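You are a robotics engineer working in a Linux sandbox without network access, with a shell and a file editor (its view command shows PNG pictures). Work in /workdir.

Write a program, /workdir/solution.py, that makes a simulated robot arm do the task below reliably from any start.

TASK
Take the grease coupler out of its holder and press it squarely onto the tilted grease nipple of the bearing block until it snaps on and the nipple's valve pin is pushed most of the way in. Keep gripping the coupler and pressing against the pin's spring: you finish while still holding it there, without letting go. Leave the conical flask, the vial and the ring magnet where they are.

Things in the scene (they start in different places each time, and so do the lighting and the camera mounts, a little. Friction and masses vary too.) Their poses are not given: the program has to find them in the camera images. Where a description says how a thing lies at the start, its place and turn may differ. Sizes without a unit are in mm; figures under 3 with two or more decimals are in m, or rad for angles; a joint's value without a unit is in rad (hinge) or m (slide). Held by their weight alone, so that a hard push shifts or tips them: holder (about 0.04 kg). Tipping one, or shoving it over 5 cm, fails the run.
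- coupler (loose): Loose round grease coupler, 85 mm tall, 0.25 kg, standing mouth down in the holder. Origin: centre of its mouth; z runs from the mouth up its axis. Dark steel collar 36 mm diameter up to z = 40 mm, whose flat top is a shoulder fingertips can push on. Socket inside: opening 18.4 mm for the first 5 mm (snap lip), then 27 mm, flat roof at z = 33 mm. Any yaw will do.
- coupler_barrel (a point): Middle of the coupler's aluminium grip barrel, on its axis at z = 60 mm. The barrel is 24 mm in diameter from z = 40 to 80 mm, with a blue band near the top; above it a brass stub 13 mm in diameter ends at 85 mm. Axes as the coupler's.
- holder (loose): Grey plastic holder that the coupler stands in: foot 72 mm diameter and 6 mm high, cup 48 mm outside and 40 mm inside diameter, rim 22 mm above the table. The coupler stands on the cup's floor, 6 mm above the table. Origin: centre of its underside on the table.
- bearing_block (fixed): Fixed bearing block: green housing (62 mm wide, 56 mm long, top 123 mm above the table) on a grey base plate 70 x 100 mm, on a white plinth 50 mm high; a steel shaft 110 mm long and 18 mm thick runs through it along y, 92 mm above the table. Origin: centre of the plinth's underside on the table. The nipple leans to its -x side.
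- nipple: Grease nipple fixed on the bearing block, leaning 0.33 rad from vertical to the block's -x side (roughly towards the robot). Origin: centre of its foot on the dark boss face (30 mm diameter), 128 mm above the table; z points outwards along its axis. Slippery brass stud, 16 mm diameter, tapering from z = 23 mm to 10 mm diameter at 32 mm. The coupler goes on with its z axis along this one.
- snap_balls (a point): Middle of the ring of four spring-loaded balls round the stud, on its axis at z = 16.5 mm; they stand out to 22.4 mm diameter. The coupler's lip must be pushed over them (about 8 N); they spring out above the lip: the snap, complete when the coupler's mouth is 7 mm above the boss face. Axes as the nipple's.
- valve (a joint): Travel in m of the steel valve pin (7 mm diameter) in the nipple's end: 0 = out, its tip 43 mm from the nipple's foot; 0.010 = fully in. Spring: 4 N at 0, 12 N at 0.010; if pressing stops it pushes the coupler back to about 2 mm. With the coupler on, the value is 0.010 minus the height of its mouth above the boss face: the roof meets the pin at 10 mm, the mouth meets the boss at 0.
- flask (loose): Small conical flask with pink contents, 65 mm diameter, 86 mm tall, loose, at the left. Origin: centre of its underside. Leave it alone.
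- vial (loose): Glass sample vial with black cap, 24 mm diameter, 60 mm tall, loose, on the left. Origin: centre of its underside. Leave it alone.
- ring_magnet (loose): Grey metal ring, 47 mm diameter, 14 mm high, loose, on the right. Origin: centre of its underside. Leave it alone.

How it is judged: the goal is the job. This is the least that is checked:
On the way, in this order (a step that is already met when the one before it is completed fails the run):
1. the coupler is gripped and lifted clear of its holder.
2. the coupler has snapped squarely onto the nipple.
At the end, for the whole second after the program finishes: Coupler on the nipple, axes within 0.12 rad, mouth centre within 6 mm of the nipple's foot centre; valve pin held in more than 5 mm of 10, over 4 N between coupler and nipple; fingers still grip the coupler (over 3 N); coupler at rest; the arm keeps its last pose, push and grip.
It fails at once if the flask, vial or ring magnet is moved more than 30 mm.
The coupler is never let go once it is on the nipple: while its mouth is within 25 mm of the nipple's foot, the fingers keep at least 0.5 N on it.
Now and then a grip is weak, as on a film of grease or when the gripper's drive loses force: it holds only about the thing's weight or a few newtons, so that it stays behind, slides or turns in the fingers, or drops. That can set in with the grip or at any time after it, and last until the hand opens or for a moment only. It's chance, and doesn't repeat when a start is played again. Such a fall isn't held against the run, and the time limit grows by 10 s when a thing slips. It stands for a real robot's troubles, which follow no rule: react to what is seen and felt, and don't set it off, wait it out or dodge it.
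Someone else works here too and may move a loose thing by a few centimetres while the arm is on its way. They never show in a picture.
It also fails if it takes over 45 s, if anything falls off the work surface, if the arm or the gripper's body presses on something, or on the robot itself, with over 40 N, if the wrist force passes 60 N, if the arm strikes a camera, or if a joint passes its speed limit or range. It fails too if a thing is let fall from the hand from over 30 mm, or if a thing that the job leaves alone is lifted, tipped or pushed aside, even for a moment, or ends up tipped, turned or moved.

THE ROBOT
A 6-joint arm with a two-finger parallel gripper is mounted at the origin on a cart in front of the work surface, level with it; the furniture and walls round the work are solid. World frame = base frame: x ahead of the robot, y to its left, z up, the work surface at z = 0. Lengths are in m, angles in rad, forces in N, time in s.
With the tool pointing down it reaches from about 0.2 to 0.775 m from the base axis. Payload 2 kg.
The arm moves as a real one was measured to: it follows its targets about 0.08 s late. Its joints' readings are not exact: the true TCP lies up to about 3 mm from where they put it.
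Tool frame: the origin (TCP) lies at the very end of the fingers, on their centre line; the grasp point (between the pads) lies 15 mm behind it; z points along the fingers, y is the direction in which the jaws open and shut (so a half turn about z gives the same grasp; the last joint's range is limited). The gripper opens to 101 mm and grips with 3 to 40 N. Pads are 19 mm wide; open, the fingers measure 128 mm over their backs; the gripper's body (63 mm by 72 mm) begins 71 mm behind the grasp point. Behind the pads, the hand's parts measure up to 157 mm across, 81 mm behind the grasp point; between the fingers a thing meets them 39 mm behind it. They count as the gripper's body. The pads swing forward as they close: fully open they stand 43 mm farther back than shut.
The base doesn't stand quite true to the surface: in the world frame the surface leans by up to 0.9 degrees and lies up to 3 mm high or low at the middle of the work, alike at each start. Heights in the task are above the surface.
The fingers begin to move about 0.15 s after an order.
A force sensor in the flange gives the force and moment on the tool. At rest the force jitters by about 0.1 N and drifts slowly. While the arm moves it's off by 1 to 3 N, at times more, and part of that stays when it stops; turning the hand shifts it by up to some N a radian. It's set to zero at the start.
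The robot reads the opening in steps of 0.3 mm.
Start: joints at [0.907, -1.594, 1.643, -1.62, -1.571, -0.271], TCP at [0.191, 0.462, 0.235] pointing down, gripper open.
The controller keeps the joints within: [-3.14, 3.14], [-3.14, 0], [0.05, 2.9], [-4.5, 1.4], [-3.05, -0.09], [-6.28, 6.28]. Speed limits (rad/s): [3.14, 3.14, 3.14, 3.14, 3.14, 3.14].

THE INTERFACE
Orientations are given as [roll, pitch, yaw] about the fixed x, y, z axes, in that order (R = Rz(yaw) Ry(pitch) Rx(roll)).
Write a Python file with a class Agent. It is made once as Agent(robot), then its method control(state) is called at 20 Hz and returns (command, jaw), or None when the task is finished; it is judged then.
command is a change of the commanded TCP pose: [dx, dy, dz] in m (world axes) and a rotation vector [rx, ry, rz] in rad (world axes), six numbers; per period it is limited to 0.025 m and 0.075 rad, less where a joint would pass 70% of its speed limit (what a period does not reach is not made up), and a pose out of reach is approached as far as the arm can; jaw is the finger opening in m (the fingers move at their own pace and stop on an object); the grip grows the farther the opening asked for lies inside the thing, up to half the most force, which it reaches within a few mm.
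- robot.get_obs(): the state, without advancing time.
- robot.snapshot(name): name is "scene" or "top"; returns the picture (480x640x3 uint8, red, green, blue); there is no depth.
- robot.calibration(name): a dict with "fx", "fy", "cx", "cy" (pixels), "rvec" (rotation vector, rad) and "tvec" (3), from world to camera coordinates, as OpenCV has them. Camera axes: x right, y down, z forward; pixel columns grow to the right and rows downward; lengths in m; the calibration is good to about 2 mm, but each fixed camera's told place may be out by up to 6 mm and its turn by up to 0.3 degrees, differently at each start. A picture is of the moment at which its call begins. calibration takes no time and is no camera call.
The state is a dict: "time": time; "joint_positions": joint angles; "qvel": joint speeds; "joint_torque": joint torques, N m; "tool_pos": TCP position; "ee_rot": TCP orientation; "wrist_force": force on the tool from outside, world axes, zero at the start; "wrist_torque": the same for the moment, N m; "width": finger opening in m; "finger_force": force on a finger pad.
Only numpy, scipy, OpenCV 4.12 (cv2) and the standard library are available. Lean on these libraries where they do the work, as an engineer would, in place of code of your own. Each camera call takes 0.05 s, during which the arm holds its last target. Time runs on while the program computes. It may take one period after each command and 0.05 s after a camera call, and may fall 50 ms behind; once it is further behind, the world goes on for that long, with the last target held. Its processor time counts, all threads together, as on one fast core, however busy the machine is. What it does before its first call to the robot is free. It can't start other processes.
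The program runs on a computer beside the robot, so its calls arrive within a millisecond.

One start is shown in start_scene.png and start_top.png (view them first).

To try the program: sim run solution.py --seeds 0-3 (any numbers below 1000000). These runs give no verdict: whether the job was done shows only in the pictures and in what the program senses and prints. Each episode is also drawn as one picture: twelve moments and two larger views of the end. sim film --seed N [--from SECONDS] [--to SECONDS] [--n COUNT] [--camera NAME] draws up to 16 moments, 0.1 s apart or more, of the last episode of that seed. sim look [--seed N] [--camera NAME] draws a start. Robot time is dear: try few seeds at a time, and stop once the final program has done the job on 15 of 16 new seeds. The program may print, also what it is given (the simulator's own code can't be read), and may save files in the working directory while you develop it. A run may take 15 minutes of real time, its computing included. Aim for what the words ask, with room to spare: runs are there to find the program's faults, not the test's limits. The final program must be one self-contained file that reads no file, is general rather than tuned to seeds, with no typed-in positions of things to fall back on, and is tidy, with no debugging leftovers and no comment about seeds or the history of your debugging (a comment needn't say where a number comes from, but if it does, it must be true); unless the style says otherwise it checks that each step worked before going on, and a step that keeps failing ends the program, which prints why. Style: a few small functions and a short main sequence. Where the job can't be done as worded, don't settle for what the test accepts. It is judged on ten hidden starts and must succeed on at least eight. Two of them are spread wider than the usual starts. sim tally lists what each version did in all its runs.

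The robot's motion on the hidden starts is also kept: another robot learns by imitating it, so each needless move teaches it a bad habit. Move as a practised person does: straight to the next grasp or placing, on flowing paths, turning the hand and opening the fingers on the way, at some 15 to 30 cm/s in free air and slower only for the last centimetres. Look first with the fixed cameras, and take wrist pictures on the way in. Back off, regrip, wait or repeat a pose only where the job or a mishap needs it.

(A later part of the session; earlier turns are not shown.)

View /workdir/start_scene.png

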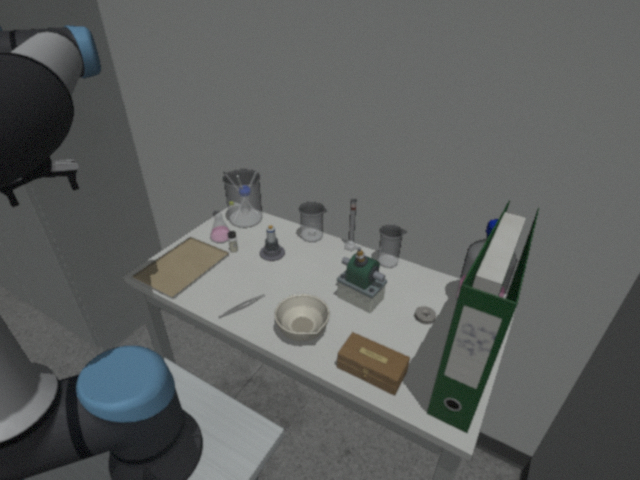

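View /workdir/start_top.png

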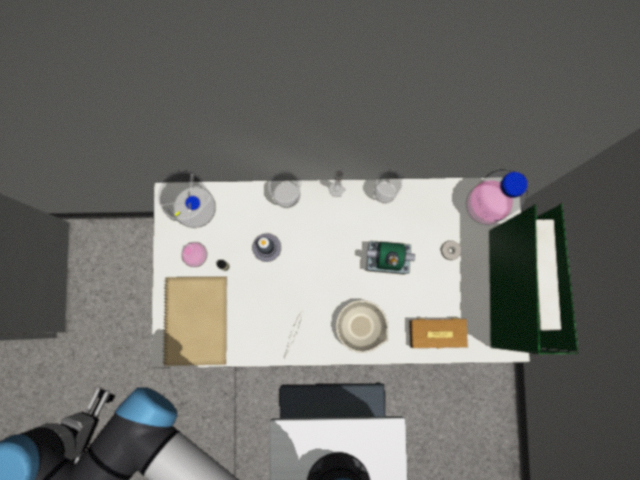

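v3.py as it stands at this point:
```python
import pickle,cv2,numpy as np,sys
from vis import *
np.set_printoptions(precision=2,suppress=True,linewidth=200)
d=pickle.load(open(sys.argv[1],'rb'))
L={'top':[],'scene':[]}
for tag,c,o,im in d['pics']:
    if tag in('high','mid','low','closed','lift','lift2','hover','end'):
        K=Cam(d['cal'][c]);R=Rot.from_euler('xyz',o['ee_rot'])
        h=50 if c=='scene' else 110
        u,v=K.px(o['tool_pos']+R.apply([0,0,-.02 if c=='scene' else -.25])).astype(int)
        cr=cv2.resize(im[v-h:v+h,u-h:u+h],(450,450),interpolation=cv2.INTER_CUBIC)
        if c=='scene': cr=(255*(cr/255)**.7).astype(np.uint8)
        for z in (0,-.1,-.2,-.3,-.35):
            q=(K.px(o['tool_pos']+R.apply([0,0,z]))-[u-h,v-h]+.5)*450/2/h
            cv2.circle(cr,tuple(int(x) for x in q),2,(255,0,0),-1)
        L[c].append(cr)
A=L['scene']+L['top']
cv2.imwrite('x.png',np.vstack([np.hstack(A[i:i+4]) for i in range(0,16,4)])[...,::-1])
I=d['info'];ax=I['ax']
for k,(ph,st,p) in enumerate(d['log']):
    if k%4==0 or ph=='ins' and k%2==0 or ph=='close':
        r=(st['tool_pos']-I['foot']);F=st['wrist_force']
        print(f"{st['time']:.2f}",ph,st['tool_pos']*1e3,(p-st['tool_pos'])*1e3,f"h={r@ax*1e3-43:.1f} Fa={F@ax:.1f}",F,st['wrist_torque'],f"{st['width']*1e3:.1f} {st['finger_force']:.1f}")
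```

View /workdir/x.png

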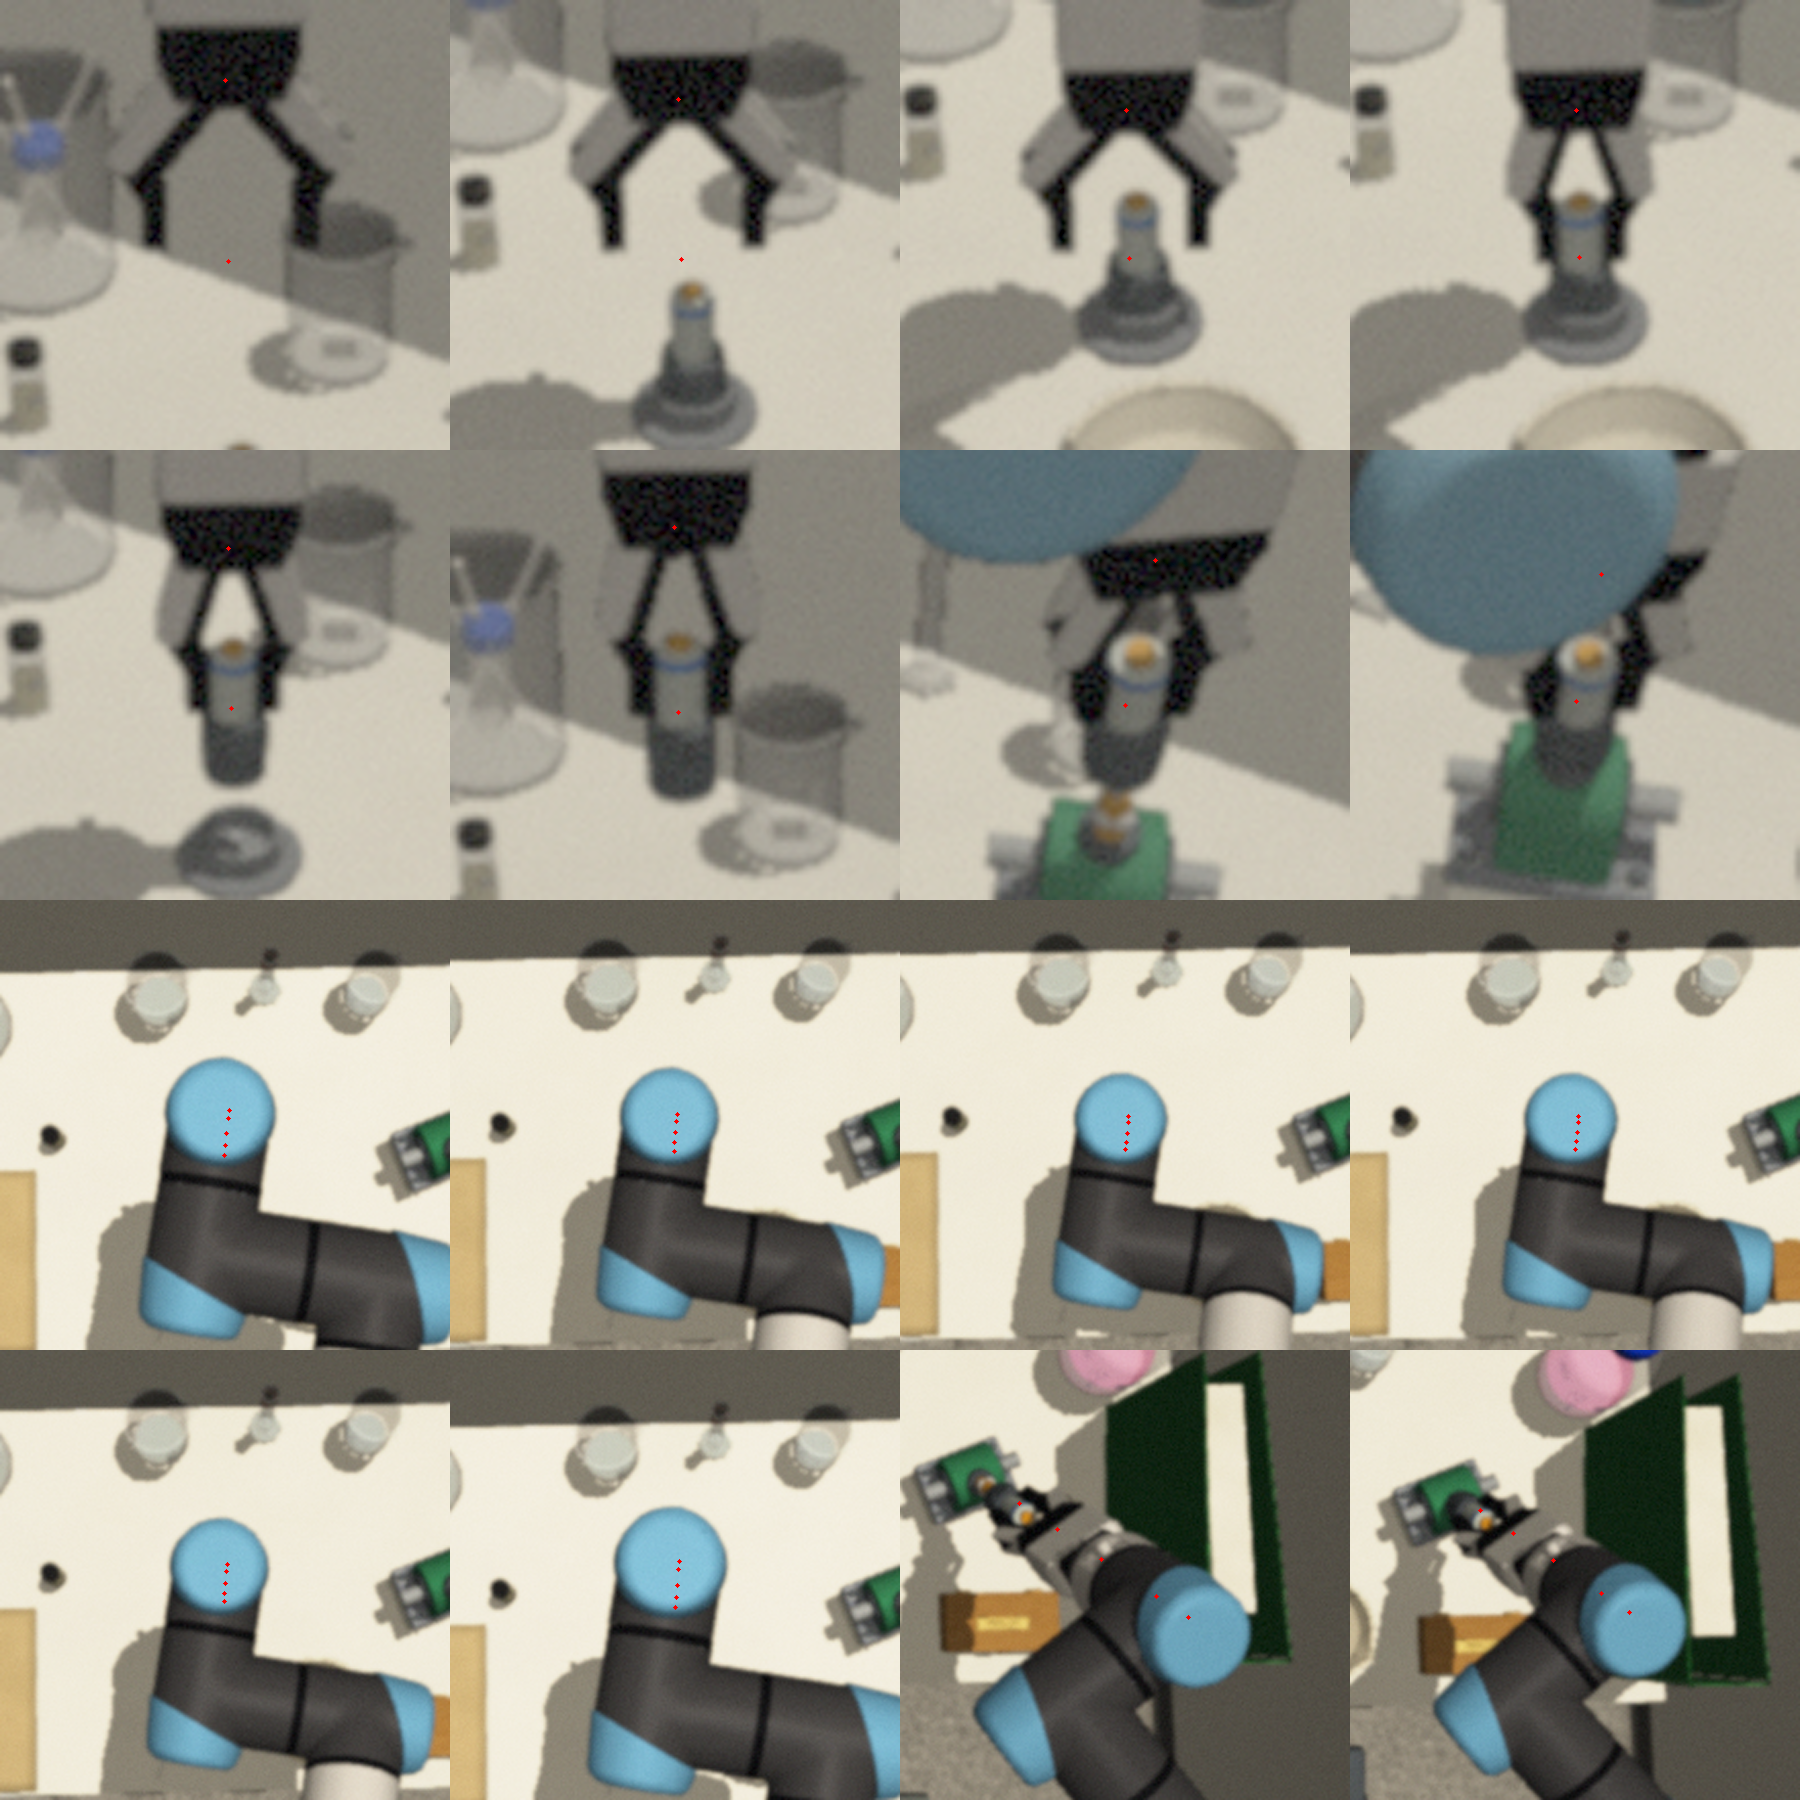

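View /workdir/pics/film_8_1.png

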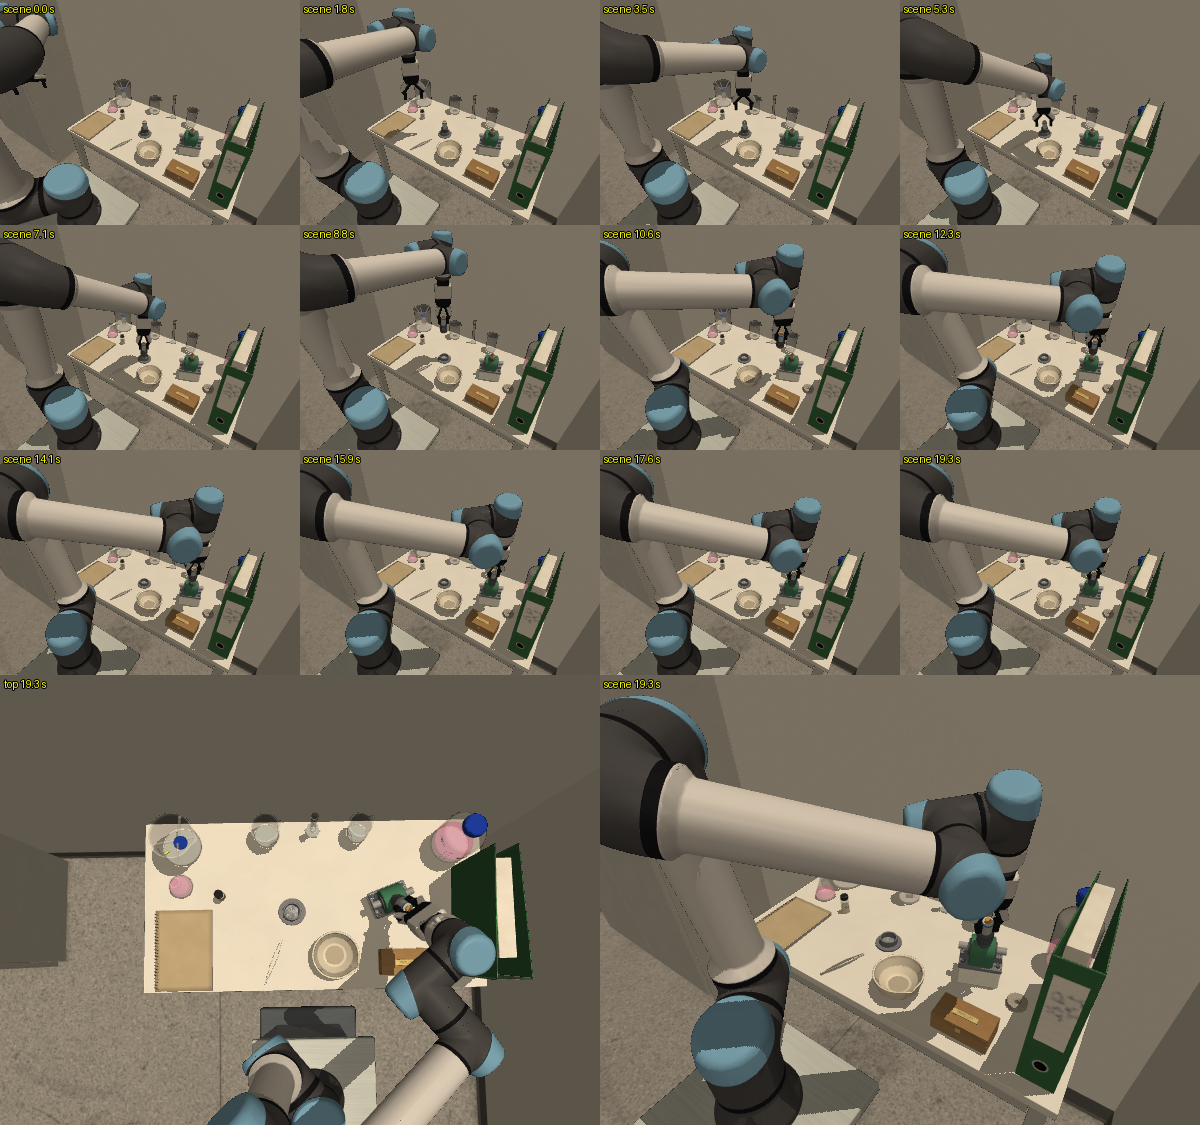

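```bash
cd /workdir; python3 v3.py data/e_5298.pkl | awk '$1>5.6 && $1<6.1 || $1>14' 
```

View /workdir/x.png

```text
5.65 close [568.87  72.47  49.  ] [ 0. -0. -0.] h=-131.3 Fa=-0.6 [ 1.75  0.12 -0.1 ] [-0.01 -0.1  -0.03] 48.6 0.0
5.70 close [568.87  72.48  49.  ] [-0.   -0.01  0.  ] h=-131.3 Fa=-0.6 [ 2.03 -0.07  0.07] [ 0.01 -0.12 -0.02] 42.3 0.0
5.75 close [568.87  72.47  48.99] [0.   0.   0.01] h=-131.3 Fa=-0.4 [2.07 0.03 0.23] [ 0.01 -0.1  -0.04] 36.1 0.0
5.80 close [568.87  72.47  49.  ] [-0. -0.  0.] h=-131.3 Fa=-0.3 [2.07 0.03 0.4 ] [ 0.01 -0.11 -0.04] 29.5 0.0
5.85 close [569.    72.36  49.1 ] [-0.13  0.11 -0.1 ] h=-131.2 Fa=13.0 [-1.75  3.72 12.89] [ 0.64  0.68 -0.03] 23.6 11.3
5.90 close [569.09  72.4   49.28] [-0.22  0.07 -0.28] h=-131.1 Fa=2.5 [ 1.49 -0.12  3.2 ] [-0.12  0.01 -0.03] 23.3 18.0
5.95 close [569.08  72.4   49.28] [-0.21  0.07 -0.28] h=-131.1 Fa=2.7 [ 1.44 -0.03  3.38] [-0.1  -0.01 -0.04] 23.3 18.0
6.00 close [569.08  72.4   49.28] [-0.21  0.07 -0.28] h=-131.1 Fa=3.0 [ 1.32 -0.12  3.61] [-0.11 -0.01 -0.04] 23.3 18.0
6.05 close [569.09  72.4   49.28] [-0.22  0.07 -0.28] h=-131.1 Fa=2.6 [1.63 0.17 3.29] [-0.12 -0.02 -0.03] 23.3 18.0
14.10 ins [ 449.58 -190.17  204.3 ] [ 0.5  -0.23 -0.48] h=38.0 Fa=-2.4 [-0.4   0.38 -2.69] [ 0.17  0.91 -0.02] 23.3 18.1
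14.20 ins [ 449.96 -190.28  203.17] [ 0.44 -0.2  -0.51] h=36.8 Fa=-2.8 [ 0.09  0.12 -2.9 ] [ 0.15  0.9  -0.01] 23.3 18.1
14.30 ins [ 450.3  -190.36  202.01] [ 0.49 -0.2  -0.48] h=35.6 Fa=-3.1 [ 0.32  0.04 -3.13] [ 0.15  0.89 -0.01] 23.3 18.1
14.40 ins [ 450.69 -190.46  200.89] [ 0.46 -0.19 -0.5 ] h=34.4 Fa=-2.6 [ 0.25 -0.03 -2.61] [ 0.14  0.88 -0.01] 23.3 18.1
14.50 ins [ 451.05 -190.55  199.75] [ 0.45 -0.19 -0.5 ] h=33.2 Fa=-2.7 [-0.13 -0.09 -2.86] [ 0.14  0.9  -0.02] 23.3 18.1
14.60 ins [ 451.39 -190.64  198.6 ] [ 0.45 -0.21 -0.51] h=32.0 Fa=-2.9 [-0.25  0.22 -3.18] [ 0.16  0.91 -0.02] 23.3 18.1
14.70 ins [ 451.71 -190.73  197.45] [ 0.48 -0.18 -0.49] h=30.8 Fa=-2.9 [-0.12 -0.16 -3.07] [ 0.12  0.92 -0.01] 23.3 18.1
14.90 ins [ 452.16 -190.83  195.96] [ 0.37 -0.19 -0.16] h=29.3 Fa=-2.2 [-0.26 -0.09 -2.36] [0.16 0.92 0.  ] 23.3 18.1
15.00 ins [ 452.43 -190.94  195.16] [ 0.44 -0.21 -0.51] h=28.4 Fa=-2.1 [-0.18 -0.12 -2.28] [ 0.14  0.94 -0.01] 23.3 18.1
15.10 ins [ 452.77 -191.06  194.04] [ 0.44 -0.19 -0.53] h=27.3 Fa=-1.0 [-0.97  0.66 -1.41] [0.22 0.98 0.  ] 23.3 18.2
15.20 ins [ 453.   -191.11  192.8 ] [ 0.46 -0.18 -0.47] h=26.0 Fa=-2.1 [-1.5   0.44 -2.72] [ 0.24  1.18 -0.01] 23.3 18.1
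15.30 ins [ 453.2  -191.16  191.72] [ 0.36 -0.13 -0.63] h=24.9 Fa=3.2 [-4.74  1.66  1.65] [0.73 1.95 0.12] 23.3 18.5
15.40 ins [ 453.31 -191.2   190.8 ] [ 0.12  0.09 -1.03] h=24.0 Fa=8.7 [-6.08  2.57  7.01] [0.89 1.93 0.17] 23.3 19.1
15.50 ins [ 453.39 -191.18  189.81] [ 0.05  0.23 -1.31] h=23.0 Fa=7.9 [-5.2   1.24  6.51] [0.48 1.55 0.06] 23.3 19.0
15.60 ins [ 453.39 -191.04  188.4 ] [ 0.16  0.1  -1.14] h=21.7 Fa=3.0 [-2.64  1.11  2.17] [0.26 1.21 0.01] 23.3 18.6
15.70 ins [ 453.51 -190.98  186.96] [ 0.33 -0.02 -0.87] h=20.3 Fa=-0.4 [-0.88 -0.85 -0.7 ] [-0.05  0.89 -0.05] 23.3 18.3
15.80 ins [ 453.82 -191.1   185.73] [ 0.35 -0.12 -0.78] h=19.1 Fa=-0.7 [-0.22 -0.27 -0.75] [ 0.01  0.78 -0.05] 23.3 18.3
16.00 ins [ 454.28 -191.28  184.2 ] [ 0.32 -0.1  -0.36] h=17.5 Fa=-0.5 [-0.77 -0.19 -0.77] [ 0.09  0.83 -0.02] 23.3 18.2
16.10 ins [ 454.57 -191.38  183.37] [ 0.37 -0.13 -0.67] h=16.6 Fa=-1.4 [-0.13 -0.18 -1.49] [ 0.08  0.8  -0.03] 23.3 18.2
16.20 ins [ 454.87 -191.44  182.09] [ 0.47 -0.27 -0.52] h=15.3 Fa=-5.0 [ 1.36 -0.65 -4.8 ] [-0.05  0.62 -0.05] 23.3 18.2
16.30 ins [ 455.26 -191.57  180.87] [ 0.54 -0.34 -0.4 ] h=14.0 Fa=-3.9 [ 0.91  0.09 -3.77] [0.23 0.82 0.02] 23.3 18.7
16.40 ins [ 455.66 -191.69  179.67] [ 0.57 -0.32 -0.31] h=12.7 Fa=-5.1 [ 1.35 -0.93 -4.87] [ 0.    0.65 -0.04] 23.3 18.6
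16.50 ins [ 456.21 -191.98  178.94] [ 0.4  -0.12 -0.72] h=11.8 Fa=3.0 [-1.98  0.87  2.41] [0.41 1.13 0.07] 23.3 19.2
16.60 ins [ 456.61 -192.1   177.98] [ 0.29 -0.02 -0.93] h=10.8 Fa=3.8 [-2.32  1.48  3.09] [0.45 1.14 0.04] 23.3 19.3
16.70 ins [ 456.95 -192.16  176.92] [ 0.24  0.12 -1.05] h=9.7 Fa=5.1 [-3.15  1.08  4.21] [0.32 1.12 0.01] 23.3 19.4
16.80 ins [ 457.27 -192.21  175.87] [ 0.16  0.12 -1.18] h=8.6 Fa=6.6 [-3.6   0.36  5.7 ] [ 0.19  1.07 -0.  ] 23.3 19.5
16.90 ins [ 457.58 -192.3   174.79] [ 0.11  0.1  -1.27] h=7.4 Fa=7.3 [-3.41  0.81  6.47] [0.3  0.96 0.05] 23.3 19.6
17.10 ins [ 458.02 -192.4   173.41] [-0.    0.16 -1.05] h=6.0 Fa=8.2 [-3.78  1.13  7.36] [0.43 0.96 0.09] 23.3 19.7
17.20 ins [ 458.28 -192.46  172.62] [ 0.09  0.18 -1.41] h=5.1 Fa=8.6 [-3.66  1.49  7.73] [0.39 0.92 0.07] 23.3 19.7
17.30 ins [ 458.67 -192.64  171.81] [ 0.07  0.4  -1.74] h=4.2 Fa=25.1 [-12.3    4.45  22.11] [1.14 2.2  0.24] 23.3 21.4
17.50 hold [ 459.18 -192.92  171.92] [-0.44  0.68 -1.86] h=4.2 Fa=30.2 [-15.01   5.35  26.56] [1.32 2.49 0.28] 23.3 21.9
17.70 hold [ 459.19 -192.91  171.93] [-0.45  0.66 -1.86] h=4.2 Fa=29.7 [-14.93   5.25  26.04] [1.34 2.44 0.28] 23.3 21.9
17.90 hold [ 459.18 -192.91  171.92] [-0.45  0.67 -1.85] h=4.2 Fa=29.8 [-14.9    5.38  26.13] [1.34 2.44 0.28] 23.3 21.9
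```

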